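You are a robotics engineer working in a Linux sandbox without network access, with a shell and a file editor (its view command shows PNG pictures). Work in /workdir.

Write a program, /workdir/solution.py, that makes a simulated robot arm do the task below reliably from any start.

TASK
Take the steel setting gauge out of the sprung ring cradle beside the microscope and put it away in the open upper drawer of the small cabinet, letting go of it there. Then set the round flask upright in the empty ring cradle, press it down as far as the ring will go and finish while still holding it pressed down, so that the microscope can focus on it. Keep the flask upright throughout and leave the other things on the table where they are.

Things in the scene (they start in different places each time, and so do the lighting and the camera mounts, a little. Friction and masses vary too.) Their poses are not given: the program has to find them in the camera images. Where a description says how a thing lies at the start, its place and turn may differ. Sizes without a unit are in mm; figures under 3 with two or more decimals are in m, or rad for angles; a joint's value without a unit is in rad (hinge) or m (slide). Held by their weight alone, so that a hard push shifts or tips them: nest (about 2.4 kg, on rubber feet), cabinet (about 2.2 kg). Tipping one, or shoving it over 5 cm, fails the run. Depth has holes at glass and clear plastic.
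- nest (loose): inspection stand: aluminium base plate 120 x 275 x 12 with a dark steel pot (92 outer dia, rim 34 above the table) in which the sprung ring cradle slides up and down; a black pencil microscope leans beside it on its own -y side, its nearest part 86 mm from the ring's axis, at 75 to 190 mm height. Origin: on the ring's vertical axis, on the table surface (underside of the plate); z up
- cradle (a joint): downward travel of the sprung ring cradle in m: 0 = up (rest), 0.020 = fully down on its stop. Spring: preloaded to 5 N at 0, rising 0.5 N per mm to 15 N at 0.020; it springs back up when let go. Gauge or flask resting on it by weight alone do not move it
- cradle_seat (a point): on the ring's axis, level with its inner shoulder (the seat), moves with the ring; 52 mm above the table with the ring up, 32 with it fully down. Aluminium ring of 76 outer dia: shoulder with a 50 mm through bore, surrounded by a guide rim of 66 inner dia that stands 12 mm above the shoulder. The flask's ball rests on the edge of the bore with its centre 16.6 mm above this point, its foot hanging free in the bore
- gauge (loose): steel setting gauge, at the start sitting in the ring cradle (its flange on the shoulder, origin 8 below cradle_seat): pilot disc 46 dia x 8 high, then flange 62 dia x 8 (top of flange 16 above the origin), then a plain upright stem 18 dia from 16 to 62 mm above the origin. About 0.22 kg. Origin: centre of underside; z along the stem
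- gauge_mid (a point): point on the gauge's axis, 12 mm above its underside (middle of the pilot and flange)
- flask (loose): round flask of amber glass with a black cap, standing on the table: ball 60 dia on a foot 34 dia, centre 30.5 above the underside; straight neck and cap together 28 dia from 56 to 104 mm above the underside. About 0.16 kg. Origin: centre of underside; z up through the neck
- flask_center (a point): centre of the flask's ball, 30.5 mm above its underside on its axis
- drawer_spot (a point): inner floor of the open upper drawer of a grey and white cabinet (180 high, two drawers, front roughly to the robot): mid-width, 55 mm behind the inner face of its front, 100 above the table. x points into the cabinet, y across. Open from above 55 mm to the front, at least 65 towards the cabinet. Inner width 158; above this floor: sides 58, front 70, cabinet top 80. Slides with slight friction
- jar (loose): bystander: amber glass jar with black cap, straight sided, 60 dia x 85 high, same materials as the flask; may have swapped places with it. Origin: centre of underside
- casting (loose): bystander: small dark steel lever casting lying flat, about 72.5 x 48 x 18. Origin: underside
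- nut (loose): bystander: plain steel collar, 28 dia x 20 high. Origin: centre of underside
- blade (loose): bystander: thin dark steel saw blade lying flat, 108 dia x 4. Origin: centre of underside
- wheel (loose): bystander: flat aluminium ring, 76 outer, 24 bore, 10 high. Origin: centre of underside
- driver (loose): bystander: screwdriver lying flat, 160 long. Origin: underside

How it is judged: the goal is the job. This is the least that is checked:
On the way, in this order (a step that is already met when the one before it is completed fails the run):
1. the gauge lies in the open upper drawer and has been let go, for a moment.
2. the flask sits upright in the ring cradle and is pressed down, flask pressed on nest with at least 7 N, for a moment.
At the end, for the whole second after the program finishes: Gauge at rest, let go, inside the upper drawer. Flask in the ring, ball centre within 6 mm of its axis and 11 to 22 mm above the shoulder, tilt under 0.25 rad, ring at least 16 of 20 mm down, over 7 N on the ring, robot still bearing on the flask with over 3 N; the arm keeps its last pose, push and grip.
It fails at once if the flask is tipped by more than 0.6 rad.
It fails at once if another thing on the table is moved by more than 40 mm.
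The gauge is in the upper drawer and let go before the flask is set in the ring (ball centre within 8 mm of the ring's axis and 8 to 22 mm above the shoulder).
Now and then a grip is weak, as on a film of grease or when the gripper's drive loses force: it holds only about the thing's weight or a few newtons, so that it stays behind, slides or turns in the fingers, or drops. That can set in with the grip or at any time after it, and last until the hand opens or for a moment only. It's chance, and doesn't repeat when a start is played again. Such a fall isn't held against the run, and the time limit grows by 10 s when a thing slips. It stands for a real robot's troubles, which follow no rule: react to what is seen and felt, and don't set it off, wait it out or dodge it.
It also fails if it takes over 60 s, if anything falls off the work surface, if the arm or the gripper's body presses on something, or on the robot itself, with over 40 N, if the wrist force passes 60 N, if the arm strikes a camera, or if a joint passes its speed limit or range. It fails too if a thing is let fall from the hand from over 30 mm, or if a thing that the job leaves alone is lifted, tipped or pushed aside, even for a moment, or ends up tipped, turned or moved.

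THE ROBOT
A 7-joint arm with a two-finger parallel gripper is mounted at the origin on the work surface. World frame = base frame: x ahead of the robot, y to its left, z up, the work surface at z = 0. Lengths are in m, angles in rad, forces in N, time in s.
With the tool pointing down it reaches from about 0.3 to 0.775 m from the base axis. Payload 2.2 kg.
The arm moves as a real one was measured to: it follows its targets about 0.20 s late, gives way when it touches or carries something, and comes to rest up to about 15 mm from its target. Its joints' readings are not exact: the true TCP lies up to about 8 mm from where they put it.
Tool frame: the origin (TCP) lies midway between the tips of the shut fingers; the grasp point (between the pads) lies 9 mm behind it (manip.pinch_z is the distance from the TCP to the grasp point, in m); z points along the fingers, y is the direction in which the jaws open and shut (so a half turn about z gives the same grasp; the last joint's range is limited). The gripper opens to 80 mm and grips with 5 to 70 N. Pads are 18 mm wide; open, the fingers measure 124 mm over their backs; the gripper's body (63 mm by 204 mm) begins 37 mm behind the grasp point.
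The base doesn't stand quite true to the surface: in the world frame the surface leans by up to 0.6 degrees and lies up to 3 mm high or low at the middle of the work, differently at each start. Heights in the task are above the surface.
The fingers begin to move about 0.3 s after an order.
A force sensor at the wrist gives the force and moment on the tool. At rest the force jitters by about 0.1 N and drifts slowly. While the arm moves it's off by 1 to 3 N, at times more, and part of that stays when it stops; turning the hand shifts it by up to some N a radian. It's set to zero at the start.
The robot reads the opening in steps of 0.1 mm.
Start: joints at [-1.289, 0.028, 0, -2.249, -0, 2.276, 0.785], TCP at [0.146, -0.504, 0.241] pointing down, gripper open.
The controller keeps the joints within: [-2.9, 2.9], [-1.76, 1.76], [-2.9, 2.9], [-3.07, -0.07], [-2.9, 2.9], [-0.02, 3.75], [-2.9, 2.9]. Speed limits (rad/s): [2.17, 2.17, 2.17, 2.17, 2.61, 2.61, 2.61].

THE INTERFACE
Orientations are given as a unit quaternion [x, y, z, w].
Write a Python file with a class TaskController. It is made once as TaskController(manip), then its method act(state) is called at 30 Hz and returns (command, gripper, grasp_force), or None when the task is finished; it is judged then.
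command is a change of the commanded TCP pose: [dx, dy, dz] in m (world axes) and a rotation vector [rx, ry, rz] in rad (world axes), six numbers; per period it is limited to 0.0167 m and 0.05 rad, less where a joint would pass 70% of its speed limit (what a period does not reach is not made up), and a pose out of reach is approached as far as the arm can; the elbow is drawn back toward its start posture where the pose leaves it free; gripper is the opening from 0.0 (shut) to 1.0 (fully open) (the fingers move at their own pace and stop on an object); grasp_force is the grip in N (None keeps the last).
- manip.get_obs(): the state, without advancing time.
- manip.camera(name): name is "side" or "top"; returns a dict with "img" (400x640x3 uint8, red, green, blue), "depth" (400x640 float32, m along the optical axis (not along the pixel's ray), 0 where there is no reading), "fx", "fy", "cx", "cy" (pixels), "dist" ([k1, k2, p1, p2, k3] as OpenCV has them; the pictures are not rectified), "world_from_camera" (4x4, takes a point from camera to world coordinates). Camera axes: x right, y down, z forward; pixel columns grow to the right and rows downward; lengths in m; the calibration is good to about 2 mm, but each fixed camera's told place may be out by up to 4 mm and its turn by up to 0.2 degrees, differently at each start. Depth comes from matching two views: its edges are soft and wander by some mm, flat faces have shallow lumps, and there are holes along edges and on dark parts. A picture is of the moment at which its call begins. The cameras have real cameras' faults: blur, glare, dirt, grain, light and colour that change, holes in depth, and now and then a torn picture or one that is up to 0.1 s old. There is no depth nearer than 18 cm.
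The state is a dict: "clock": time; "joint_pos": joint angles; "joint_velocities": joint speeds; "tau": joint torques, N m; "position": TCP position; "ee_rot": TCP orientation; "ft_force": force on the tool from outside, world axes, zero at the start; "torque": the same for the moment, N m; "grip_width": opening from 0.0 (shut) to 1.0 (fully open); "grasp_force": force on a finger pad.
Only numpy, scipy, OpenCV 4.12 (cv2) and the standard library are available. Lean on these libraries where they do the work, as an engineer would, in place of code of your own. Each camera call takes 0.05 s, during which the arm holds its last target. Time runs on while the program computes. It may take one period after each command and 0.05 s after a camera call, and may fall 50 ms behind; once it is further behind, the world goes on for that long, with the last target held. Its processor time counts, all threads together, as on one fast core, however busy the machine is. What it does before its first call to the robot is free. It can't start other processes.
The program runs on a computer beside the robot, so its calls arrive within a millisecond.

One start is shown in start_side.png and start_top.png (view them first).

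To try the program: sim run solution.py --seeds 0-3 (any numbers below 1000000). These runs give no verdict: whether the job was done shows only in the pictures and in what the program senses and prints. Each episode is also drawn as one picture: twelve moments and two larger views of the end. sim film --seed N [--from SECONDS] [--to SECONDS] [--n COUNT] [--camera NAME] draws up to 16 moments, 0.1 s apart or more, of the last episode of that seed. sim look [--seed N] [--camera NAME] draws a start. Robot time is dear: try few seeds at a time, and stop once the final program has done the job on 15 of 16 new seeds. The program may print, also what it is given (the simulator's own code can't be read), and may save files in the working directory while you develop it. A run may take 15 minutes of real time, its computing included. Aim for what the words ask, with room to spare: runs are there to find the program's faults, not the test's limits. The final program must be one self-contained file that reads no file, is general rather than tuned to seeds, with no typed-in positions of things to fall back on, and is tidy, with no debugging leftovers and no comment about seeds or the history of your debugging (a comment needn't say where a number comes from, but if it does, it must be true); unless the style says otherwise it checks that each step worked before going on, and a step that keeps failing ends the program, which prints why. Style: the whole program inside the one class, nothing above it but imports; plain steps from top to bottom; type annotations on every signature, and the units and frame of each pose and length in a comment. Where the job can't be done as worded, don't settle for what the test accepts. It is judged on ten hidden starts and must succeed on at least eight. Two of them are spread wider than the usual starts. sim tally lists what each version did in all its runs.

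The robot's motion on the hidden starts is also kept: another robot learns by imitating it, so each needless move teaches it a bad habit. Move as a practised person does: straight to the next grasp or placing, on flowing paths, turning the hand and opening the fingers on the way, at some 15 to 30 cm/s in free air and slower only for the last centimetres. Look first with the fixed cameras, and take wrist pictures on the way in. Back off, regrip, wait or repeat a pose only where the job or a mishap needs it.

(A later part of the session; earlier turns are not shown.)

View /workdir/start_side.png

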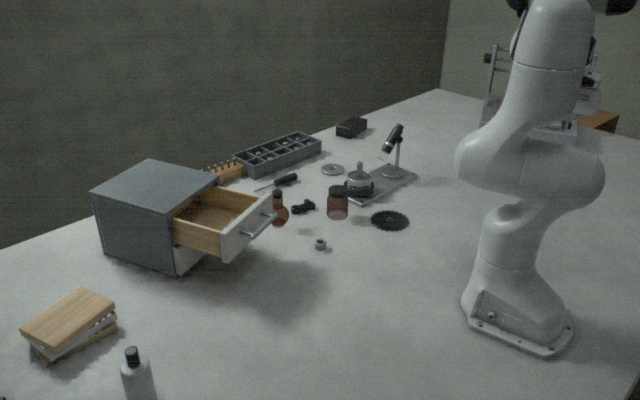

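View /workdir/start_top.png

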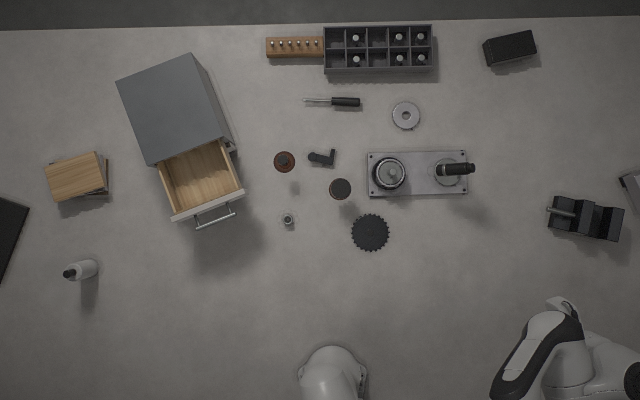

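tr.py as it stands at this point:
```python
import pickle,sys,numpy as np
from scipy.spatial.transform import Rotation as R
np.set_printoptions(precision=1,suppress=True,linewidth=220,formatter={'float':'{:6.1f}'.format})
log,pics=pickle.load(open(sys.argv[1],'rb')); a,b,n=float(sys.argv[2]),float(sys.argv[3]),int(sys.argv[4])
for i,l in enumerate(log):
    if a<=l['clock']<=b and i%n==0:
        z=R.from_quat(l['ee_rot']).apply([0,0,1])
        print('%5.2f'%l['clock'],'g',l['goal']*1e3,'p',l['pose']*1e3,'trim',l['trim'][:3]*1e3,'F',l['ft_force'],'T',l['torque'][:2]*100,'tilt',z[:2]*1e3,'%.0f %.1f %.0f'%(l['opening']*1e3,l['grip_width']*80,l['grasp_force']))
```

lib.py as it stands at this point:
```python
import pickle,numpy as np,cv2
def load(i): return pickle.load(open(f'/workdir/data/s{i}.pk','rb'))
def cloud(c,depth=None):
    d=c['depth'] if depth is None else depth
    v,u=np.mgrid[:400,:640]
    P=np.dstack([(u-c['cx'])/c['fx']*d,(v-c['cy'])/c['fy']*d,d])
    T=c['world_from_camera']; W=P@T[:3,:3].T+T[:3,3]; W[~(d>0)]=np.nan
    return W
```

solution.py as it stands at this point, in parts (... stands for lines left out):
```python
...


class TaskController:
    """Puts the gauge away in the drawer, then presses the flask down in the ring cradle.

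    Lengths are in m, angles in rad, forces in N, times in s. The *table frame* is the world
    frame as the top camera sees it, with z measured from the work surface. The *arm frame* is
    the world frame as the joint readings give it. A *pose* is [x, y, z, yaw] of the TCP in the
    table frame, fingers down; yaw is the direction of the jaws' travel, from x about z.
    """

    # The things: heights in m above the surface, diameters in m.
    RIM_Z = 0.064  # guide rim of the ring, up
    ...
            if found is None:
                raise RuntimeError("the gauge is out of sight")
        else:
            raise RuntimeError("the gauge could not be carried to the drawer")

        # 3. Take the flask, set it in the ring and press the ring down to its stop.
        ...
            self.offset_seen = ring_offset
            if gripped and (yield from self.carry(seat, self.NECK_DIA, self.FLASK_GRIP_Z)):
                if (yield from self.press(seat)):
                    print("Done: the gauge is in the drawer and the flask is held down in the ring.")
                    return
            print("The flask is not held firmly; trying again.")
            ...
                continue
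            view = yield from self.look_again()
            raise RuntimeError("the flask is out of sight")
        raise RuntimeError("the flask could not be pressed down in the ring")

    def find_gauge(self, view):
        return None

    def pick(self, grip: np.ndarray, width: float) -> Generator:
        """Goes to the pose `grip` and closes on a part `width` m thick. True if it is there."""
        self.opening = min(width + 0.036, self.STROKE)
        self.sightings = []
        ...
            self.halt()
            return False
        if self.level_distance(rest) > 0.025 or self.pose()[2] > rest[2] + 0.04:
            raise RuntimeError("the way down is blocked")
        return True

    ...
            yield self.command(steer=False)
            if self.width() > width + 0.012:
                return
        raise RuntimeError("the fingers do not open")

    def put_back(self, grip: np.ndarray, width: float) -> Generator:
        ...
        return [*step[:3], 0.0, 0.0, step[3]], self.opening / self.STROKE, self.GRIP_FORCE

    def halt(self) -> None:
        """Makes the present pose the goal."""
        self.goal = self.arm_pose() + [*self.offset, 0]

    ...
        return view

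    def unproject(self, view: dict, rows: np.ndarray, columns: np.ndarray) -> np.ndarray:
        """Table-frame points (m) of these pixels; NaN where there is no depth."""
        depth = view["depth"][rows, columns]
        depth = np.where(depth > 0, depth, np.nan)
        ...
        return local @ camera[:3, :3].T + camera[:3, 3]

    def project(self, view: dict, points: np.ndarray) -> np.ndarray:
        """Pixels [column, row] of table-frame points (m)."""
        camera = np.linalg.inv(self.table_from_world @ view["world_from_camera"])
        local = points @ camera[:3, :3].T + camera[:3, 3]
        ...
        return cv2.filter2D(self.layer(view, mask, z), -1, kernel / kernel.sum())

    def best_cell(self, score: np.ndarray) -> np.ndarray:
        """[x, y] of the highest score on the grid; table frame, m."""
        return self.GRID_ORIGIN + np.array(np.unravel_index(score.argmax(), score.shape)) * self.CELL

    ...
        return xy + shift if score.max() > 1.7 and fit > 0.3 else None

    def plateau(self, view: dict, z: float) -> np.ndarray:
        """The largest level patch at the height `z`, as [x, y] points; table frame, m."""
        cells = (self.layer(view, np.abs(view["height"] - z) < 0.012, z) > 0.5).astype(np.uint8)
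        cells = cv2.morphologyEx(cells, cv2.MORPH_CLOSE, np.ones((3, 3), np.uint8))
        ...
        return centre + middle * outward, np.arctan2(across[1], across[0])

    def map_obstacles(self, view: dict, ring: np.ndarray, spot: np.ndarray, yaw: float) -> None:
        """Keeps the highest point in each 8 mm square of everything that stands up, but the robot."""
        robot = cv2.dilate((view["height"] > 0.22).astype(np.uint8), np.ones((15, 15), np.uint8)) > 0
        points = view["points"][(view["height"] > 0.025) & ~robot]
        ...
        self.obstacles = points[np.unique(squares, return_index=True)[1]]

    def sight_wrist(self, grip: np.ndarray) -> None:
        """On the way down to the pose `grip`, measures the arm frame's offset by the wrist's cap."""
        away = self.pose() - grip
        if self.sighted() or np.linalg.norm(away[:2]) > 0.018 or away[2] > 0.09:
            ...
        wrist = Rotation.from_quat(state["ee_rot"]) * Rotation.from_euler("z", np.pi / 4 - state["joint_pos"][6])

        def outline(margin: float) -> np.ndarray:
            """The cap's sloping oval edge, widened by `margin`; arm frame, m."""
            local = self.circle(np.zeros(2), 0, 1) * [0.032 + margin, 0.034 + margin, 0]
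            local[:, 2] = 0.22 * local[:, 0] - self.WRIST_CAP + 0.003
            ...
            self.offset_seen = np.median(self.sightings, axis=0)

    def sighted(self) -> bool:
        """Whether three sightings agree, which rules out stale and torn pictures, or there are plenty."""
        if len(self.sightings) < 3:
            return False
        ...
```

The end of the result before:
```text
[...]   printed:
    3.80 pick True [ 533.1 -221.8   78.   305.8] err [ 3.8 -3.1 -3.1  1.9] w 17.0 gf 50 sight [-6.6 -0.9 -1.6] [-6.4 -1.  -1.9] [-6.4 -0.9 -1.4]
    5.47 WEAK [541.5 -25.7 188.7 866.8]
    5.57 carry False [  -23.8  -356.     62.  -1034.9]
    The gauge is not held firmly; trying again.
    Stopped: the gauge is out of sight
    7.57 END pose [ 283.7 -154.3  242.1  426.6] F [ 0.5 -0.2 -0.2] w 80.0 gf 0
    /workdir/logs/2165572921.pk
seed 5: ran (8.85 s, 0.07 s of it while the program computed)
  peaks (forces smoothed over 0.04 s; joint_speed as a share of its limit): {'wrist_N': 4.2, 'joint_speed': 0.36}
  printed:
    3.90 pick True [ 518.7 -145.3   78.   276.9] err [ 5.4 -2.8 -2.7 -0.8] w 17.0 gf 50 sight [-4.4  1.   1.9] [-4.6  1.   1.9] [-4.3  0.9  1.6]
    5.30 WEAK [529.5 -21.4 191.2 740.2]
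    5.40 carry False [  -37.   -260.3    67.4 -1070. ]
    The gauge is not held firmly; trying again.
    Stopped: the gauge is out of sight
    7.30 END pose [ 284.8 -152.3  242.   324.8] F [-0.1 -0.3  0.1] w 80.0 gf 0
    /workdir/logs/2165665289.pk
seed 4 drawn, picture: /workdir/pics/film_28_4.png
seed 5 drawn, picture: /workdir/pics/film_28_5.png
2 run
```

```bash
cd /workdir; cat > dv.py <<'E'
import pickle,sys,numpy as np,cv2
from solution import TaskController as T
class M:
    def __init__(s,fr): s.fr=list(fr)
    def camera(s,n): return s.fr.pop(0)
def views(f):
    log,pics=pickle.load(open(f,'rb')); tops=[p for p in pics[:-2] if p[0]=='top']
    away=[p[2] for p in tops[3:] if p[1]['position'][2]>.22]
    t=T(M([p[2] for p in tops[:3]]*2+away[:3])); t.state=log[0]
    return t,log
if __name__=='__main__':
  rows=[]
  for f in sys.argv[1:]:
    t,log=views(f); a=t.look(True); t.look(); b=t.look()
    r=b['height']-a['height']
    cm=lambda z,s: np.where(np.isnan(z)[...,None],0,cv2.applyColorMap(np.clip((np.nan_to_num(z)+.02)/s*255,0,255).astype(np.uint8),cv2.COLORMAP_TURBO))
    rows.append(cv2.resize(np.hstack([x[100:240,220:440] for x in (b['img'][...,::-1].astype(np.uint8),cm(b['height'],.14),cm(r,.09))]),None,fx=3,fy=3,interpolation=cv2.INTER_CUBIC))
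  cv2.imwrite('pics/a.png',np.vstack(rows))
E
python3 dv.py logs/2165572921.pk logs/2165665289.pk; python3 tr.py logs/2165665289.pk 2 4 3
```

View /workdir/pics/a.png

```text
 2.02 g [ 450.5 -210.9  160.8  277.8] p [ 401.3 -245.4  174.1  271.6] trim [   3.9   -4.9   -2.7] F [   0.8    0.1    1.6] T [   2.2   -1.9] tilt [  -5.5    6.8] 54 53.9 0
 2.12 g [ 469.6 -192.5  155.8  277.5] p [ 420.7 -228.9  168.7  272.2] trim [   6.0   -6.0   -3.2] F [   0.8   -0.3    0.2] T [  -0.6   -3.3] tilt [  -5.3    6.0] 54 53.9 0
 2.22 g [ 488.2 -174.6  150.6  277.3] p [ 440.8 -212.8  163.8  273.2] trim [   7.6   -6.3   -3.8] F [   0.6    0.5   -0.1] T [   0.3   -5.1] tilt [  -5.2    5.2] 54 53.9 0
 2.32 g [ 503.9 -159.6  144.2  277.1] p [ 461.1 -196.3  158.8  274.2] trim [   8.9   -6.1   -4.4] F [  -0.7   -1.2   -0.3] T [   0.6   -6.8] tilt [  -5.2    4.9] 54 53.9 0
 2.42 g [ 513.9 -150.0  135.3  276.9] p [ 481.0 -179.2  153.3  275.4] trim [   9.9   -5.7   -4.9] F [  -0.9   -2.6    0.1] T [   0.9   -8.1] tilt [  -5.1    5.5] 54 53.9 0
 2.52 g [ 517.9 -146.0  124.0  276.9] p [ 498.6 -162.7  146.7  276.9] trim [  10.5   -5.6   -5.2] F [   0.9   -0.1    0.0] T [   6.1  -12.0] tilt [  -4.9    7.6] 54 53.9 0
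 2.67 g [ 518.7 -145.3   98.7  276.9] p [ 518.4 -144.4  126.9  276.8] trim [  10.3   -6.4   -5.3] F [   2.2    1.0    1.4] T [   7.8  -18.8] tilt [  -5.5   11.1] 54 53.9 0
 2.87 g [ 518.7 -145.3   84.1  276.9] p [ 516.5 -144.4  110.6  273.9] trim [   9.3   -6.4   -5.9] F [  -0.6    0.4   -1.0] T [  -1.2   -9.0] tilt [  -9.2   13.9] 54 53.9 0
 2.97 g [ 518.7 -145.3   79.5  276.9] p [ 516.3 -147.4   97.6  272.1] trim [   8.8   -5.3   -6.0] F [   1.7   -1.2    0.8] T [  -3.0   -8.4] tilt [ -10.0   14.0] 54 53.9 0
 3.07 g [ 518.7 -145.3   78.1  276.9] p [ 516.6 -149.3   84.9  271.4] trim [   9.0   -4.0   -5.7] F [   0.0   -0.9   -1.0] T [  -5.3   -6.1] tilt [ -11.5   15.7] 54 53.9 0
 3.17 g [ 518.7 -145.3   78.0  276.9] p [ 517.6 -149.0   75.8  271.9] trim [   9.5   -3.0   -4.1] F [   0.5   -1.2   -0.1] T [  -3.3   -5.0] tilt [ -13.3   18.3] 0 53.9 0
 3.27 g [ 518.7 -145.3   78.0  276.9] p [ 519.1 -147.7   71.7  275.0] trim [   9.2   -2.4   -1.8] F [  -0.3   -0.2    0.3] T [  -2.5   -5.8] tilt [ -14.5   18.1] 0 53.9 0
 3.37 g [ 518.7 -145.3   78.0  276.9] p [ 521.0 -146.6   71.8  279.1] trim [   8.3   -2.1   -0.1] F [   0.4    0.2    0.5] T [  -0.5   -6.1] tilt [ -13.5   15.2] 0 53.9 0
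 3.47 g [ 518.7 -145.3   78.0  276.9] p [ 523.0 -146.0   72.7  282.2] trim [   6.9   -2.0    1.3] F [  -0.3   -0.2   -0.4] T [  -1.8   -7.3] tilt [ -11.3   11.9] 0 53.9 0
 3.57 g [ 518.7 -145.3   78.0  276.9] p [ 523.7 -146.1   73.0  283.5] trim [   5.3   -1.7    2.8] F [   0.5   -0.2   -0.3] T [  -1.5   -7.7] tilt [ -10.9    9.1] 0 47.9 0
 3.67 g [ 518.7 -145.3   78.0  276.9] p [ 523.6 -146.8   73.1  283.5] trim [   3.9   -1.2    4.3] F [   0.2    0.0   -0.7] T [  -1.3   -6.0] tilt [ -11.4    6.4] 0 38.4 0
 3.77 g [ 518.7 -145.3   78.0  276.9] p [ 523.7 -147.5   73.8  280.9] trim [   2.9   -0.7    5.1] F [   0.3   -0.7   -0.3] T [  -2.3   -4.1] tilt [ -10.9    4.6] 0 28.4 0
 3.87 g [ 518.7 -145.3   78.0  276.9] p [ 524.1 -147.9   74.9  277.3] trim [   2.9   -0.7    5.1] F [   0.0   -0.6   -1.0] T [  -2.3    2.5] tilt [  -9.4    3.5] 0 18.6 0
 3.97 g [ 518.7 -145.3   78.6  276.9] p [ 524.0 -148.0   75.3  274.0] trim [   0.3    0.6    6.4] F [   0.3   -0.3   -1.7] T [  -1.3   -7.1] tilt [  -9.3    2.8] 0 17.0 50
```

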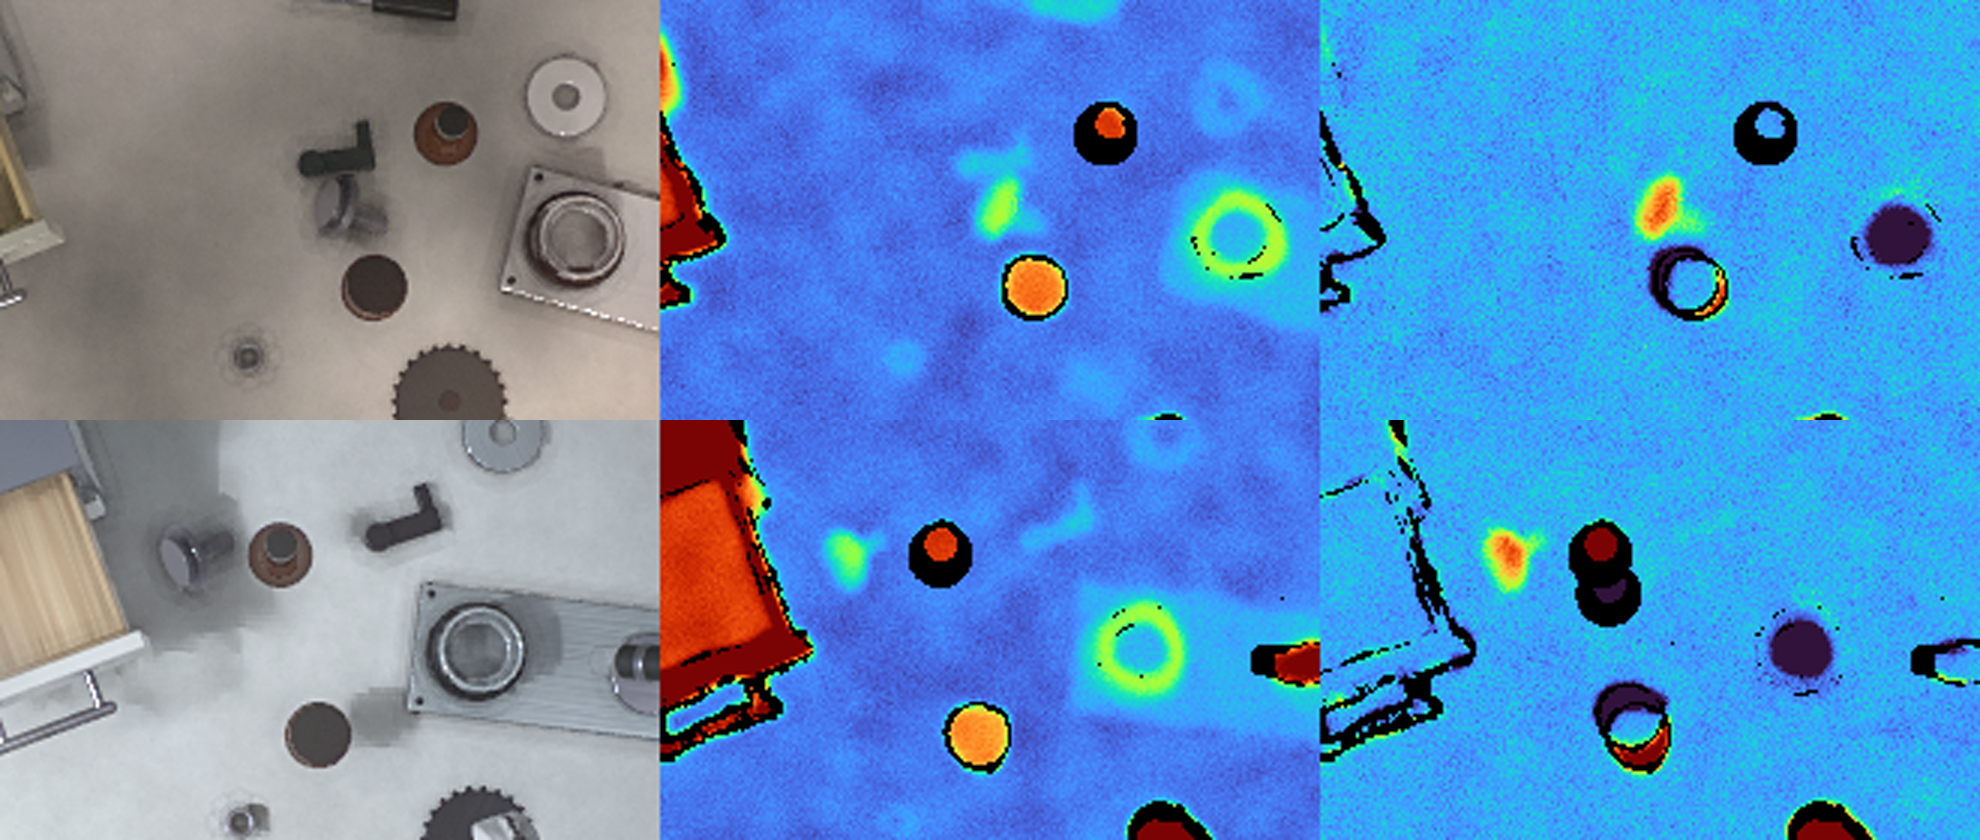

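```bash
cd /workdir; cat > solution.py <<'E'
from collections.abc import Callable, Generator
from typing import Any

import cv2
import numpy as np
from scipy import ndimage
from scipy.spatial.transform import Rotation


class TaskController:
    """Puts the gauge away in the drawer, then presses the flask down in the ring cradle.

    Lengths are in m, angles in rad, forces in N, times in s. The *table frame* is the world
    frame as the top camera sees it, with z measured from the work surface. The *arm frame* is
    the world frame as the joint readings give it. A *pose* is [x, y, z, yaw] of the TCP in the
    table frame, fingers down; yaw is the direction of the jaws' travel, from x about z.
    Each step is a generator that yields one command per period.
    """

    # Heights in the table frame, m.
    RIM_Z = 0.064  # the ring's guide rim, ring up
    GAUGE_IN_RING_Z = 0.044  # the gauge's underside
    FLASK_IN_RING_Z = 0.038  # the flask's underside, ring up
    DRAWER_FLOOR_Z, DRAWER_FRONT_Z, CABINET_Z = 0.100, 0.170, 0.180

    # Heights above a thing's own underside, and diameters, m.
    BALL_Z, CAP_Z = 0.0305, 0.104  # centre of the flask's ball, top of its cap
    STEM_GRIP_Z, FLANGE_GRIP_Z, NECK_GRIP_Z = 0.034, 0.025, 0.069  # where the TCP goes
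    STEM_DIA, FLANGE_DIA, NECK_DIA = 0.018, 0.062, 0.028

    # Lengths in the tool frame, m.
    STROKE = 0.080  # full opening
    PALM = 0.046  # from the TCP back to the gripper's body
    WRIST_CAP = 0.291  # from the TCP back to the dark cap on top of the wrist
    SENSOR_TO_BALL = 0.27  # from the force sensor to the ball of the held flask

    GRIP_FORCE = 50.0  # N
    PRESS_FORCE = 23.0  # N; the spring gives 15 N at the stop
    PERIOD, LAG = 1 / 30, 0.22  # s
    FAST, NEAR, SLOW = 0.27, 0.14, 0.05  # m/s
    TURN_RATE = 1.1  # rad/s
    TRIES = 4

    # The search grid: table frame, m; rows run along x and columns along y.
    GRID_ORIGIN, CELL, GRID_SHAPE = np.array([0.2, -0.6]), 0.002, (380, 620)

    def __init__(self, manip: Any) -> None:
        self.manip = manip
        self.steps = self.job()
        self.state: dict = {}
        self.opening = self.STROKE  # ordered opening, m
        self.goal = np.zeros(4)  # the pose that the hand is to have
        self.sent = np.zeros(4)  # commanded [x, y, z, yaw], arm frame
        self.trail: list[np.ndarray] = []  # recent commanded [time, x, y, z, yaw], arm frame
        self.trim = np.zeros(4)  # added to the command against sag and friction; arm frame, m and rad
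        self.offset_seen = np.zeros(3)  # table frame minus arm frame near the hand, m
        self.offset = np.zeros(3)  # the same, eased into the commands, m
        self.sightings: list[np.ndarray] = []  # single measurements of it on this approach, m
        self.free_wrench = np.zeros(6)  # force and moment just before landing; world axes, N and N m
        self.table_from_world = np.eye(4)  # m
        self.ring = np.zeros(2)  # [x, y] of the ring's axis; table frame, m
        self.drawer = np.zeros(4)  # pose at the middle of the drawer's floor, jaws across it
        self.ground = np.zeros((400, 640))  # per pixel, height of the scene less the gauge; table frame, m
        self.obstacles = np.zeros((0, 3))  # points on the things that stand up; table frame, m

    def act(self, state: dict) -> tuple | None:
        self.state = state
        try:
            return next(self.steps, None)
        except RuntimeError as reason:
            print(f"Stopped: {reason}.")
            return None

    # ------------------------------------------------------------------ the job

    def job(self) -> Generator:
        self.goal = self.arm_pose()
        self.sent = self.goal.copy()

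        # 1. Find the things. `flask` and `gauge` are undersides: [x, y, z] in the table frame, m.
        flask = self.survey()
        gauge = np.array([*self.ring, self.GAUGE_IN_RING_Z])
        grip = self.roomy_pose(gauge, self.STEM_GRIP_Z, self.goal[3])
        seat = np.array([*self.ring, self.FLASK_IN_RING_Z + self.NECK_GRIP_Z, grip[3]])

        # 2. Take the gauge out of the ring and let go of it on the drawer's floor.
        width, height = self.STEM_DIA, self.STEM_GRIP_Z
        for attempt in range(self.TRIES):
            gripped = yield from self.pick(grip, width)
            if attempt == 0:
                offset_at_ring = self.offset_seen
            if gripped and (yield from self.carry(self.raised(self.drawer, height), width, height)):
                yield from self.release(width)
                break
            print("The gauge slipped or was missed.")
            if gripped and (yield from self.put_back(grip, width)):
                continue
            view = yield from self.look_again()
            gauge, flange_yaw = self.find_gauge(view)
            flask = self.find_flask(view)
            if self.in_drawer(gauge):
                break
            if flange_yaw is None:
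                width, height = self.STEM_DIA, self.STEM_GRIP_Z
                grip = self.roomy_pose(gauge, height, self.goal[3])
            else:
                width, height = self.FLANGE_DIA, self.FLANGE_GRIP_Z
                grip = np.array([*gauge[:2], gauge[2] + height, flange_yaw])
        else:
            raise RuntimeError("the gauge could not be carried to the drawer")

        # 3. Take the flask, set it in the ring and press the ring down to its stop.
        grip = self.roomy_pose(flask, self.NECK_GRIP_Z, (self.goal[3] + seat[3]) / 2)
        for _ in range(self.TRIES):
            gripped = yield from self.pick(grip, self.NECK_DIA)
            seated = gripped and self.level_distance(seat) < 0.02
            if gripped and not seated:
                self.offset_seen = offset_at_ring
                seated = yield from self.carry(seat, self.NECK_DIA, self.NECK_GRIP_Z)
            if seated and self.firm() and (yield from self.press(seat)):
                print("Done: the gauge is in the drawer and the flask is held down in the ring.")
                return
            print("The flask slipped or was missed.")
            if seated:
                yield from self.release(self.NECK_DIA)
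                grip = seat
            elif not (gripped and (yield from self.put_back(grip, self.NECK_DIA))):
                view = yield from self.look_again()
                flask = self.find_flask(view)
                grip = self.roomy_pose(flask, self.NECK_GRIP_Z, seat[3])
        raise RuntimeError("the flask could not be pressed down in the ring")

    def pick(self, grip: np.ndarray, width: float) -> Generator:
        """Goes to the pose `grip` and closes on a part `width` m thick. True if it is there."""
        self.opening = min(width + 0.036, self.STROKE)
        self.sightings = []
        route = []
        if self.level_distance(grip) > 0.02:
            route = self.route(grip, 0.065, 0.0) + [(self.raised(grip, 0.015), self.NEAR)]
        yield from self.follow(route + [(grip, 1.5 * self.SLOW)], lambda: self.sight_wrist(grip))
        for period in range(75):
            self.sight_wrist(grip)
            if self.sighted() and self.level_distance(grip) < 0.005 and abs(self.pose()[2] - grip[2]) < 0.007:
                break
            yield self.command(0.5 if period < 6 else 1.0)
        if np.linalg.norm((self.pose() - grip)[:3]) > 0.012:
            return False
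        self.obstacles = self.obstacles[np.linalg.norm(self.obstacles[:, :2] - grip[:2], axis=1) > 0.035]
        self.opening = 0.0
        for _ in range(36):
            yield self.command(0.7 if self.width() > width + 0.012 else None)
            if self.firm():
                break
        return self.holds(width)

    def carry(self, rest: np.ndarray, width: float, hang: float) -> Generator:
        """Carries the held thing, which reaches `hang` m below the TCP, to the pose `rest` until
        it is felt to land. False if it is lost, or if the grip weakens as it is lifted."""
        start = self.pose()
        route = self.route(rest, 0.06, hang + 0.015)
        route += [(self.raised(rest, 0.025), self.NEAR), (self.raised(rest, -0.035), self.SLOW)]
        wrenches: list[np.ndarray] = []

        def slipped() -> bool:
            return not self.holds(width) or (not self.firm() and self.level_distance(start) < 0.008)

        def landed() -> bool:
            if self.level_distance(rest) > 0.025:
                return False
            wrenches.append(self.wrench())
            self.free_wrench = np.median(wrenches[:15], axis=0)
            push = min(wrench[2] for wrench in wrenches[-2:]) - self.free_wrench[2]
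            above = self.pose()[2] - rest[2]
            return push > (3.5 if above < 0.025 else 8.0) or above < -0.009

        yield from self.follow(route, lambda: slipped() or landed())
        if slipped():
            self.halt()
            return False
        if self.level_distance(rest) > 0.025 or self.pose()[2] > rest[2] + 0.04:
            raise RuntimeError("the way down is blocked")
        return True

    def release(self, width: float) -> Generator:
        """Stops, and opens the fingers until they are clear of a part `width` m thick."""
        self.halt()
        self.opening = min(width + 0.036, self.STROKE)
        for _ in range(60):
            yield self.command(None)
            if self.width() > width + 0.012:
                return
        raise RuntimeError("the fingers do not open")

    def press(self, seat: np.ndarray) -> Generator:
        """Presses the flask down from the pose `seat`, giving way to sideways force.
        True once the ring rests on its stop; otherwise the hand comes back up to `seat`."""
        heights: list[float] = []  # the TCP's latest heights; table frame, m
        for _ in range(150):
            force, moment = np.split(self.wrench() - self.free_wrench, 2)
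            side = np.array([-moment[1], moment[0]]) / self.SENSOR_TO_BALL
            self.goal[:2] += self.PERIOD * 0.007 * (side - np.clip(side, -0.5, 0.5))
            self.goal[2] -= self.PERIOD * np.clip(0.005 * (self.PRESS_FORCE - force[2]), -0.02, self.SLOW)
            yield self.command(None)
            heights = heights[-9:] + [self.pose()[2]]
            if not self.holds(self.NECK_DIA) or self.level_distance(seat) > 0.02 or heights[-1] < seat[2] - 0.045:
                break
            if abs(force[2] - self.PRESS_FORCE) < 2.5 and np.ptp(heights) < 0.0006 and np.linalg.norm(side) < 3:
                return True
        self.halt()
        yield from self.follow([(seat, self.SLOW)], lambda: False)
        return False

    def put_back(self, grip: np.ndarray, width: float) -> Generator:
        """After a slip straight above the pose `grip`, leaves the thing there and opens the
        fingers from its `width` (m). False if the hand is somewhere else."""
        if self.level_distance(grip) > 0.01:
            return False
        if self.holds(width):
            free = self.state["ft_force"][2]
            yield from self.follow([(grip, self.SLOW)],
                                   lambda: self.state["ft_force"][2] > free + 6 or not self.holds(width))
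        yield from self.release(width)
        return True

    def look_again(self) -> Generator:
        """Draws the open hand back out of the top camera's way and returns that camera's view."""
        self.opening = self.STROKE
        bearing = np.arctan2(self.goal[1], self.goal[0]) - 0.5
        aside = np.array([0.33 * np.cos(bearing), 0.33 * np.sin(bearing), 0.24, self.goal[3] - 0.5])
        yield from self.follow(self.route(aside, 0.0, 0.0), lambda: False)
        view = self.look()
        self.map_obstacles(view)
        return view

    # ------------------------------------------------------------------ feeling

    def arm_pose(self) -> np.ndarray:
        """[x, y, z, yaw] of the TCP in the arm frame; m and rad."""
        jaws = Rotation.from_quat(self.state["ee_rot"]).apply([0, -1, 0])
        return np.array([*self.state["position"], (np.arctan2(jaws[1], jaws[0]) + 2) % (2 * np.pi) - 2])

    def pose(self) -> np.ndarray:
        """The hand's present pose."""
        return self.arm_pose() + [*self.offset_seen, 0]

    def level_distance(self, pose: np.ndarray) -> float:
        """How far the hand is from `pose` in x and y, m."""
        return float(np.linalg.norm((self.pose() - pose)[:2]))

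    def wrench(self) -> np.ndarray:
        """Force and moment on the tool; world axes, N and N m."""
        return np.concatenate([self.state["ft_force"], self.state["torque"]])

    def width(self) -> float:
        """The fingers' opening, m."""
        return self.state["grip_width"] * self.STROKE

    def holds(self, width: float) -> bool:
        """Whether the fingers have stopped on a part `width` m thick."""
        return width - 0.006 < self.width() < width + 0.008

    def firm(self) -> bool:
        return self.state["grasp_force"] > 0.45 * self.GRIP_FORCE

    # ------------------------------------------------------------------ moving

    @staticmethod
    def raised(pose: np.ndarray, height: float) -> np.ndarray:
        """`pose`, `height` m higher."""
        return pose + [0, 0, height, 0]

    def command(self, share: float | None) -> tuple:
        """One period's order towards the goal. It makes up for `share` of what the arm falls short
        of its commands; None keeps the correction as it is, for use in contact."""
        now = self.state["clock"]
        if share is not None and self.trail:
            times, *columns = np.transpose(self.trail)
            due = np.array([np.interp(now - self.LAG, times, column) for column in columns])
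            self.trim += 0.22 * (share * np.clip(due - self.arm_pose(), -0.022, 0.022) - self.trim)
        self.offset += np.clip(self.offset_seen - self.offset, -0.001, 0.001)
        step = self.goal - [*self.offset, 0] + self.trim - self.sent
        step /= max(1.0, np.linalg.norm(step[:3]) / 0.016, abs(step[3]) / 0.048)
        self.sent += step
        self.trail = self.trail[-12:] + [np.array([now, *self.sent])]
        return [*step[:3], 0.0, 0.0, step[3]], self.opening / self.STROKE, self.GRIP_FORCE

    def halt(self) -> None:
        """Makes the present pose the goal."""
        self.goal = self.arm_pose() + [*self.offset, 0]

    def follow(self, route: list, watch: Callable[[], bool | None]) -> Generator:
        """Flows through (pose, speed in m/s) waypoints with rounded corners, or until `watch` is True."""
        poses = np.array([self.goal] + [pose for pose, _ in route])
        legs = np.diff(poses, axis=0)
        spans = np.linalg.norm(legs[:, :3], axis=1) / [speed for _, speed in route]
        knots = np.cumsum([0, *np.maximum(spans, np.abs(legs[:, 3]) / self.TURN_RATE) + 1e-6])
        times = np.arange(-0.24, knots[-1] + 0.25, 0.01)
        columns = [np.interp(times, knots, column) for column in poses.T]
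        columns = ndimage.gaussian_filter1d(columns, 12, mode="nearest", truncate=2.0)
        self.state = self.manip.get_obs()
        start = self.state["clock"] - times[0] - 2 * self.PERIOD
        elapsed = times[0]
        while elapsed < times[-1] and not watch():
            elapsed = self.state["clock"] - start
            self.goal = np.array([np.interp(elapsed, times, column) for column in columns])
            # The arm creeps on after a stop, so less is made up for on the last stretch.
            yield self.command(1.0 if elapsed < knots[-1] - 0.1 else 0.5)

    # ------------------------------------------------------------------ keeping clear

    @staticmethod
    def gaps(pose: np.ndarray, half_length: float, half_width: float, points: np.ndarray) -> np.ndarray:
        """Level distances to table-frame points from a rectangle along the jaws at `pose`; m."""
        cos, sin = np.cos(pose[3]), np.sin(pose[3])
        local = np.abs((points[:, :2] - pose[:2]) @ [[cos, -sin], [sin, cos]]) - [half_length, half_width]
        return np.linalg.norm(np.maximum(local, 0), axis=1) + np.minimum(local.max(axis=1), 0)

    def roomy_pose(self, thing: np.ndarray, height: float, yaw: float) -> np.ndarray:
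        """The pose `height` m above `thing` (table frame, m) nearest to `yaw` that leaves the hand room."""
        x, y, z = thing + [0, 0, height]
        reach = np.linalg.norm(self.obstacles[:, :2] - [x, y], axis=1)
        near = self.obstacles[(reach > 0.04) & (reach < 0.16)]
        by_fingers, by_body = near[near[:, 2] > z - 0.008], near[near[:, 2] > z + self.PALM - 0.015]

        def merit(pose: np.ndarray) -> float:
            room = min(self.gaps(pose, 0.102, 0.032, by_body).min(initial=0.035),
                       self.gaps(pose, 0.05, 0.011, by_fingers).min(initial=0.025) + 0.01)
            return room - 0.004 * abs(pose[3] - yaw)

        yaws = np.arctan2(y, x) + np.arange(-0.25, 3.2, 0.05)  # within the last joint's range
        return max((np.array([x, y, z, turn]) for turn in yaws), key=merit)

    def route(self, target: np.ndarray, drop: float, hang: float) -> list:
        """Waypoints that lead up and over everything to `drop` m above the pose `target`.
        `hang` is how far a load may reach below the TCP, m."""
        rise = np.clip(0.22 - self.goal[2], 0, 0.065 if hang else 0.045)
        first, last = self.raised(self.goal, rise), self.raised(target, drop)
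        shares = np.linspace(0, 1, 21)
        poses = first + shares[:, None] * (last - first)
        points = self.obstacles
        for pose in poses:
            under_fingers = self.gaps(pose, 0.05, 0.03 if hang else 0.011, points) < 0.015
            under_body = self.gaps(pose, 0.102, 0.032, points) < 0.02
            pose[2] = max(pose[2], points[under_fingers, 2].max(initial=0) + hang + 0.025,
                          points[under_body, 2].max(initial=0) - self.PALM + 0.025)
        corners = [0]  # of a string pulled taut over these heights
        while (at := corners[-1]) < len(poses) - 1:
            slopes = (poses[at + 1:, 2] - poses[at, 2]) / (shares[at + 1:] - shares[at])
            corners.append(at + 1 + int(np.argmax(slopes)))
        return [(first, self.NEAR)] + [(poses[i], self.FAST) for i in corners] + [(last, 0.7 * self.FAST)]

    def map_obstacles(self, view: dict) -> None:
        """Keeps the highest point in each 8 mm square of everything that stands up, but the robot."""
        points = view["points"][(view["height"] > 0.025) & ~view["robot"]]
        points = points[(np.hypot(points[:, 0], points[:, 1]) > 0.22) & (np.abs(points[:, 1]) < 0.7)]

        # Depth rounds off the drawer's thin walls and the microscope, so their shapes are added.
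        across, along = np.mgrid[-0.09:0.091:0.01, -0.075:0.076:0.01].reshape(2, -1)
        drawer = Rotation.from_euler("z", self.drawer[3]).apply(np.column_stack([across, along, 0 * along]))
        drawer += [*self.drawer[:2], self.DRAWER_FRONT_Z]
        from_ring, from_drawer = (np.linalg.norm(points[:, :2] - xy, axis=1) for xy in (self.ring, self.drawer[:2]))
        tube = points[(from_ring > 0.1) & (from_ring < 0.2) & (from_drawer > 0.16) & (points[:, 2] > 0.12)]
        if len(tube):
            towards = np.median(tube[:, :2], axis=0) - self.ring
            towards /= np.linalg.norm(towards)
            tube = np.vstack([self.circle(self.ring + towards * reach, min(reach + 0.02, 0.19), 0.017)[::4]
                              for reach in np.arange(0.103, 0.21, 0.01)])

        points = np.vstack([points, drawer, tube])
        points = points[np.argsort(-points[:, 2])]
        squares = np.round(points[:, :2] / 0.008) @ [1000, 1]
        self.obstacles = points[np.unique(squares, return_index=True)[1]]

    # ------------------------------------------------------------------ finding the things

    def survey(self) -> np.ndarray:
        """Sets the table frame, the ring and the drawer; returns the flask's underside (table frame, m)."""
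        for tries_left in reversed(range(self.TRIES)):
            view = self.look(level=True)
            try:
                self.ring, self.drawer, flask = self.find_ring(view), self.find_drawer(view), self.find_flask(view)
                break
            except RuntimeError:
                if not tries_left:
                    raise
        self.map_obstacles(view)
        in_ring = np.linalg.norm(view["points"][..., :2] - self.ring, axis=2) < 0.03
        self.ground = np.where(ndimage.binary_closing(in_ring, iterations=2), 0.056, view["height"])
        self.ground[view["robot"]] = 0.0
        return flask

    def find_ring(self, view: dict) -> np.ndarray:
        """[x, y] of the ring's axis (table frame, m): a raised disc with a bright rim, on a low plate."""
        height = view["height"]
        score = (self.cover(view, (height > 0.045) & (height < 0.115), self.RIM_Z, 0, 0.036)
                 + self.cover(view, (height > 0.045) & (height < 0.075), self.RIM_Z, 0.02, 0.034)
                 + self.cover(view, (height > 0.004) & (height < 0.04), 0.02, 0.05, 0.06))
        xy = self.best_cell(score)
        gap, rim, pot = (self.circle(xy, self.RIM_Z, radius) for radius in (0.032, 0.0355, 0.0405))
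        shift, fit = self.fit_edge(view, np.vstack([gap, pot]), np.vstack([rim, rim]), 0.007)
        if score.max() < 2.0 or fit < 0.15:
            raise RuntimeError("the ring with the gauge in it is not to be seen")
        return xy + shift

    def find_drawer(self, view: dict) -> np.ndarray:
        """The pose on the drawer's floor midway between its front and the cabinet, jaws across it."""
        top, floor = self.plateau(view, self.CABINET_Z), self.plateau(view, self.DRAWER_FLOOR_Z)
        if min(len(top), len(floor)) * self.CELL ** 2 < 0.006:
            raise RuntimeError("the cabinet with its open drawer is not to be seen")
        centre, _, degrees = cv2.minAreaRect(top.astype(np.float32))
        angles = np.radians(degrees) + np.arange(4) * np.pi / 2
        axes = np.column_stack([np.cos(angles), np.sin(angles)])
        outward = axes[np.argmax(axes @ (floor.mean(axis=0) - centre))]
        across = np.array([outward[1], -outward[0]])
        high = view["points"][(view["height"] > 0.145) & (view["height"] < 0.19)][:, :2] - centre
        along = high[np.abs(high @ across) < 0.05] @ outward
        inside = (floor.mean(axis=0) - centre) @ outward
        front = along[(along > inside) & (along < inside + 0.12)]
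        if len(front) < 20:
            raise RuntimeError("the drawer's front is not to be seen")
        middle = (((top - centre) @ outward).max() + np.percentile(front, 10)) / 2
        return np.array([*(centre + middle * outward), self.DRAWER_FLOOR_Z, np.arctan2(across[1], across[0]) % np.pi])

    def find_flask(self, view: dict) -> np.ndarray:
        """The standing flask's underside (table frame, m): amber glass round a narrow cap."""
        height, image = view["height"], view["img"]
        from_ring = np.linalg.norm(view["points"][..., :2] - self.ring, axis=2)
        cap = view["points"][(from_ring < 0.04) & (np.abs(height - self.FLASK_IN_RING_Z - self.CAP_Z) < 0.012)]
        if len(cap) > 40:  # it sits in the ring, where its neck may lean a little
            return np.array([*(self.ring + cap[:, :2].mean(axis=0)) / 2, self.FLASK_IN_RING_Z])

        redness = (image[..., 0] - image[..., 1]) / (image.sum(axis=2) + 30)
        glass = np.isnan(height) * 1.0 + (redness - np.median(redness[::4, ::4]) > 0.04)
        score = (self.cover(view, glass, self.BALL_Z, 0.02, 0.029)
                 - self.cover(view, glass, self.BALL_Z, 0.033, 0.04)
                 + self.cover(view, (height > 0.092) & (height < 0.125), self.CAP_Z, 0, 0.013)
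                 - self.cover(view, (height > 0.06) & (height < 0.092), 0.085, 0, 0.026))
        xy = self.best_cell(score)
        cap = height[np.linalg.norm(view["points"][..., :2] - xy, axis=2) < 0.011]
        base = max(np.median(cap) - self.CAP_Z, -1.0) if len(cap) else 0.0
        if score.max() < 1.6 or base < -0.012:
            raise RuntimeError("no upright flask is to be seen")
        base = base if base > 0.008 else 0.0
        inner, outer = (self.circle(xy, base + self.BALL_Z, radius) for radius in (0.028, 0.032))
        return np.array([*(xy + self.fit_edge(view, inner, outer, 0.004)[0]), base])

    def find_gauge(self, view: dict) -> tuple[np.ndarray, float | None]:
        """The point under a fallen gauge (table frame, m), found by what has risen since the survey,
        and the yaw across its flange if it lies on its side."""
        rise = np.where(view["robot"], 0.0, view["height"] - self.ground)
        body, top, taller = (rise > 0.008) & (rise < 0.07), (rise > 0.027) & (rise < 0.07), rise > 0.072
        score = sum(weight * ndimage.uniform_filter(mask * 1.0, size)
                    for weight, mask, size in ((1, body, 19), (1, top, 5), (-3, taller, 19)))
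        if score.max() < 0.9:
            raise RuntimeError("the gauge is not to be seen")
        row, column = np.unravel_index(score.argmax(), score.shape)
        patches, _ = ndimage.label(top)
        nearby = patches[max(row - 2, 0):row + 3, max(column - 2, 0):column + 3]
        patch = patches == np.bincount(nearby[nearby > 0], minlength=2)[1:].argmax() + 1
        points, base = view["points"][patch, :2], np.median(self.ground[patch])
        xy = np.average(points, axis=0, weights=rise[patch] - 0.026)
        if np.linalg.norm(xy - self.ring) < 0.02:
            return np.array([*xy, self.GAUGE_IN_RING_Z + 0.004]), None
        spread, axes = np.linalg.eigh(np.cov(points.T, aweights=rise[patch] - 0.026))
        if np.sqrt(spread[1]) < 0.009:  # only the stem stands this high
            return np.array([*xy, max(base, 0.0)]), None
        lowest_yaw = np.arctan2(xy[1], xy[0]) - 0.25
        yaw = (np.arctan2(axes[1, 1], axes[0, 1]) - lowest_yaw) % np.pi + lowest_yaw
        return np.array([*xy, max(base, 0.0)]), yaw

    def in_drawer(self, thing: np.ndarray) -> bool:
        """Whether a thing's underside (table frame, m) is on the drawer's floor."""
        return self.gaps(self.drawer, 0.075, 0.07, thing[None])[0] < 0 and abs(thing[2] - self.DRAWER_FLOOR_Z) < 0.03

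    def sight_wrist(self, grip: np.ndarray) -> None:
        """On the way down to the pose `grip`, measures the arm frame's offset by the wrist's cap."""
        if self.sighted() or self.level_distance(grip) > 0.018 or self.pose()[2] > grip[2] + 0.09:
            return
        state = self.manip.get_obs()
        view = self.manip.camera("top")
        self.state = self.manip.get_obs()
        wrist = Rotation.from_quat(state["ee_rot"]) * Rotation.from_euler("z", np.pi / 4 - state["joint_pos"][6])

        def outline(margin: float) -> np.ndarray:
            """The cap's sloping oval edge, widened by `margin`; arm frame, m."""
            local = self.circle(np.zeros(2), 0, 1) * [0.032 + margin, 0.034 + margin, 0]
            local[:, 2] = 0.22 * local[:, 0]
            return state["position"] + wrist.apply(local + [0.003, 0, 0.003 - self.WRIST_CAP])

        inner, outer = outline(-0.002), outline(0.002)
        offset = np.array([0, 0, self.offset_seen[2]])
        offset[:2], fit = self.fit_edge(view, inner + offset, outer + offset, 0.018)
        if fit < 0.3:
            return
        face = np.vstack([outline(-0.016), outline(-0.022)]) + [0, 0, 0.003]  # it bulges above its edge
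        columns, rows = np.clip(self.project(view, face + offset).round().astype(int), 0, [639, 399]).T
        heights = self.unproject(view, rows, columns)[:, 2] - face[:, 2]
        if np.isfinite(heights).sum() > 20:
            offset[2] = np.clip(np.nanmedian(heights), -0.015, 0.015)
        offset[:2] += self.fit_edge(view, inner + offset, outer + offset, 0.005)[0]
        self.sightings.append(offset)
        if self.sighted():
            self.offset_seen = np.median(self.sightings, axis=0)

    def sighted(self) -> bool:
        """Whether three sightings agree, which rules out stale and torn pictures, or there are plenty."""
        if len(self.sightings) < 3:
            return False
        errors = np.abs(self.sightings - np.median(self.sightings, axis=0))
        return len(self.sightings) >= 7 or (errors < [0.0015, 0.0015, 0.003]).all(axis=1).sum() >= 3

    # ------------------------------------------------------------------ picture tools

    def look(self, level: bool = False) -> dict:
        """The top camera's view as the median of three pictures; `level` fits the table frame to it."""
        shots = [self.manip.camera("top") for _ in range(3)]
        view = dict(shots[0])
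        for key in ("img", "depth"):
            a, b, c = (shot[key] for shot in shots)
            view[key] = np.clip(c, np.minimum(a, b), np.maximum(a, b)).astype(np.float32)
        if level:
            points = self.unproject(view, *np.mgrid[:400:5, :640:5]).reshape(-1, 3)
            points = points[(np.abs(points - [0.5, 0, 0]) < [0.3, 0.5, 0.03]).all(axis=1)]
            basis = np.column_stack([points[:, :2], np.ones(len(points))])
            flat = np.ones(len(points), bool)
            for tolerance in (0.01, 0.006, 0.005, 0.005):
                plane = np.linalg.lstsq(basis[flat], points[flat, 2], rcond=None)[0]
                flat = np.abs(basis @ plane - points[:, 2]) < tolerance
            self.table_from_world[2, [0, 1, 3]] -= plane
        view["points"] = self.unproject(view, *np.mgrid[:400, :640])
        view["height"] = view["points"][..., 2]
        view["robot"] = ndimage.maximum_filter(view["height"] > 0.22, 15)
        return view

    def unproject(self, view: dict, rows: np.ndarray, columns: np.ndarray) -> np.ndarray:
        """Table-frame points (m) of these pixels; NaN where there is no depth."""
        depth = view["depth"][rows, columns]
        depth = np.where(depth > 0, depth, np.nan)
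        local = np.stack([(columns - view["cx"]) / view["fx"] * depth,
                          (rows - view["cy"]) / view["fy"] * depth, depth], axis=-1)
        camera = self.table_from_world @ view["world_from_camera"]
        return local @ camera[:3, :3].T + camera[:3, 3]

    def project(self, view: dict, points: np.ndarray) -> np.ndarray:
        """Pixels [column, row] of table-frame points (m)."""
        camera = np.linalg.inv(self.table_from_world @ view["world_from_camera"])
        local = points @ camera[:3, :3].T + camera[:3, 3]
        pixels = local[..., :2] / local[..., 2:] * [view["fx"], view["fy"]] + [view["cx"], view["cy"]]
        return pixels.astype(np.float32)

    def layer(self, view: dict, mask: np.ndarray, z: float) -> np.ndarray:
        """A picture mask laid on the search grid at the height `z` (table frame, m)."""
        corners = np.float32([[0, 0], [500, 0], [0, 300], [500, 300]])
        points = np.column_stack([self.GRID_ORIGIN + corners[:, ::-1] * self.CELL, np.full(4, z)])
        warp = cv2.getPerspectiveTransform(self.project(view, points), corners)
        return cv2.warpPerspective(mask.astype(np.float32), warp, self.GRID_SHAPE[::-1])

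    def cover(self, view: dict, mask: np.ndarray, z: float, inner: float, outer: float) -> np.ndarray:
        """For each grid cell, the masked share of a ring round it; radii and height in m."""
        size = int(outer / self.CELL) + 1
        radius = np.hypot(*np.mgrid[-size:size + 1, -size:size + 1]) * self.CELL
        kernel = ((radius >= inner) & (radius <= outer)).astype(np.float32)
        return cv2.filter2D(self.layer(view, mask, z), -1, kernel / kernel.sum())

    def best_cell(self, score: np.ndarray) -> np.ndarray:
        """[x, y] of the highest score on the grid; table frame, m."""
        return self.GRID_ORIGIN + np.array(np.unravel_index(score.argmax(), score.shape)) * self.CELL

    def plateau(self, view: dict, z: float) -> np.ndarray:
        """The largest level patch at the height `z`, as [x, y] points; table frame, m."""
        cells = (self.layer(view, np.abs(view["height"] - z) < 0.012, z) > 0.5).astype(np.uint8)
        cells = cv2.morphologyEx(cells, cv2.MORPH_CLOSE, np.ones((3, 3), np.uint8))
        cells = cv2.morphologyEx(cells, cv2.MORPH_OPEN, cv2.getStructuringElement(cv2.MORPH_ELLIPSE, (21, 21)))
        _, labels = cv2.connectedComponents(cells)
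        largest = 1 + np.bincount(labels.ravel(), minlength=2)[1:].argmax()
        return self.GRID_ORIGIN + np.argwhere(labels == largest) * self.CELL

    @staticmethod
    def circle(xy: np.ndarray, z: float, radius: float) -> np.ndarray:
        """Points on a level circle, in the frame of its centre; m."""
        angles = np.linspace(0, 2 * np.pi, 40, endpoint=False)
        return [*xy, z] + radius * np.column_stack([np.cos(angles), np.sin(angles), 0 * angles])

    def fit_edge(self, view: dict, dark: np.ndarray, bright: np.ndarray, span: float) -> tuple[np.ndarray, float]:
        """The [x, y] shift (m, up to about `span`) that best lays pairs of table-frame points
        across a dark-to-bright edge, and how well it does so, up to 1."""
        grey = cv2.cvtColor(view["img"], cv2.COLOR_RGB2GRAY).astype(np.float32) + 10
        best = np.zeros(3)
        for reach in (span, span / 5):
            steps = np.linspace(-reach, reach, 13)
            shifts = best + np.stack(np.meshgrid(steps, steps, [0]), axis=-1).reshape(-1, 3)
            low, high = (cv2.remap(grey, self.project(view, shifts[:, None] + side), None, cv2.INTER_LINEAR,
                                   borderMode=cv2.BORDER_REPLICATE) for side in (dark, bright))
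            scores = np.tanh(np.log(high / low) / 0.5).mean(axis=1)
            best = shifts[scores.argmax()]
        return best[:2], float(scores.max())
E
sed -i 's/base = max(np.median(cap) - self.CAP_Z, -1.0) if len/base = np.median(cap) - self.CAP_Z if len/' solution.py
cat > off.py <<'E'
from lib import *
import glob,time,sys
from solution import TaskController as T
np.set_printoptions(precision=3,suppress=True,linewidth=200)
class M:
    def __init__(s,fr): s.fr=fr; s.i=0
    def camera(s,n): s.i+=1; return s.fr[s.i%len(s.fr)]
class U(T):
    def best_cell(s,sc): print('%.2f'%sc.max(),end=' '); return super().best_cell(sc)
    def fit_edge(s,*a): r=super().fit_edge(*a); print('fit %.2f'%r[1],end=' '); return r
for i in range(14):
    d=load(i); t=U(M(d['top'])); t.state=d['s']; t0=time.process_time(); f=t.survey(); print(t.ring,f,t.drawer,'%.2f'%(time.process_time()-t0))
E
python3 off.py
cat > dg.py <<'E'
from dv import *
rows=[]
for f in sys.argv[1:]:
    t,log=views(f); t.survey(); t.look(); b=t.look(); g,y=t.find_gauge(b); print(g,y,t.find_flask(b))
    u=t.project(b,g+[0,0,.03]); o=u.astype(int)-25; im=b['img'][o[1]:o[1]+50,o[0]:o[0]+50,::-1]
    im=cv2.resize((im/im.max()*255).astype(np.uint8),None,fx=10,fy=10,interpolation=cv2.INTER_CUBIC)
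    P=lambda p:tuple(((t.project(b,p)-o+.5)*10).astype(int).tolist())
    if y is None: cv2.circle(im,P(g+[0,0,.062]),33,(0,255,0)); cv2.circle(im,P(g+[0,0,.016]),113,(0,255,0))
    else: a=.031*np.array([np.cos(y),np.sin(y),0]); cv2.line(im,P(g+[0,0,.03]+a),P(g+[0,0,.03]-a),(0,255,0))
    rows.append(im)
cv2.imwrite('pics/a.png',np.hstack(rows))
E
python3 dg.py logs/2165572921.pk logs/2165665289.pk
```

View /workdir/pics/a.png

```text
2.94 fit 0.79 2.66 fit 0.90 [ 0.62  -0.228] [ 0.592 -0.071  0.   ] [0.531 0.222 0.1   1.872] 0.23
2.97 fit 0.77 2.61 fit 0.90 [ 0.567 -0.166] [0.609 0.032 0.   ] [0.591 0.197 0.1   1.971] 0.22
2.96 fit 0.66 2.27 fit 0.88 [ 0.533 -0.222] [ 0.631 -0.103  0.   ] [0.565 0.357 0.1   1.969] 0.19
2.91 fit 0.80 2.79 fit 0.91 [ 0.438 -0.214] [ 0.443 -0.103  0.   ] [0.624 0.226 0.1   1.967] 0.20
2.91 fit 0.81 2.64 fit 0.87 [ 0.519 -0.145] [0.574 0.024 0.   ] [0.569 0.26  0.1   1.922] 0.20
2.87 fit 0.71 2.38 fit 0.96 [ 0.557 -0.305] [ 0.61  -0.129  0.   ] [0.613 0.366 0.1   1.903] 0.21
2.90 fit 0.61 2.84 fit 0.90 [ 0.593 -0.308] [ 0.559 -0.061  0.   ] [0.533 0.182 0.1   2.049] 0.20
2.96 fit 0.70 2.64 fit 0.92 [ 0.625 -0.284] [ 0.621 -0.025  0.   ] [0.504 0.252 0.1   1.946] 0.22
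2.95 fit 0.68 2.74 fit 0.89 [ 0.497 -0.239] [ 0.576 -0.004  0.   ] [0.496 0.232 0.1   1.914] 0.22
2.87 fit 0.72 2.50 fit 0.92 [ 0.585 -0.35 ] [ 0.565 -0.135  0.   ] [0.519 0.35  0.1   1.853] 0.21
2.79 fit 0.69 2.62 fit 0.92 [ 0.473 -0.367] [ 0.642 -0.072  0.   ] [0.613 0.306 0.1   1.957] 0.21
2.89 fit 0.52 2.52 fit 0.81 [ 0.606 -0.29 ] [ 0.385 -0.191  0.   ] [0.631 0.243 0.1   1.979] 0.22
2.90 fit 0.74 2.70 fit 0.94 [ 0.516 -0.144] [0.621 0.046 0.   ] [0.615 0.382 0.1   1.976] 0.21
2.81 fit 0.69 2.73 fit 0.85 [ 0.666 -0.159] [ 0.578 -0.001  0.   ] [0.573 0.319 0.1   2.034] 0.23
[ 0.55887849 -0.00629544  0.        ] 2.7477147494892287 [ 0.6308     -0.10293333  0.        ]
[0.61004989 0.11378039 0.        ] 0.3467296169251227 [0.60986667 0.03093333 0.        ]
```

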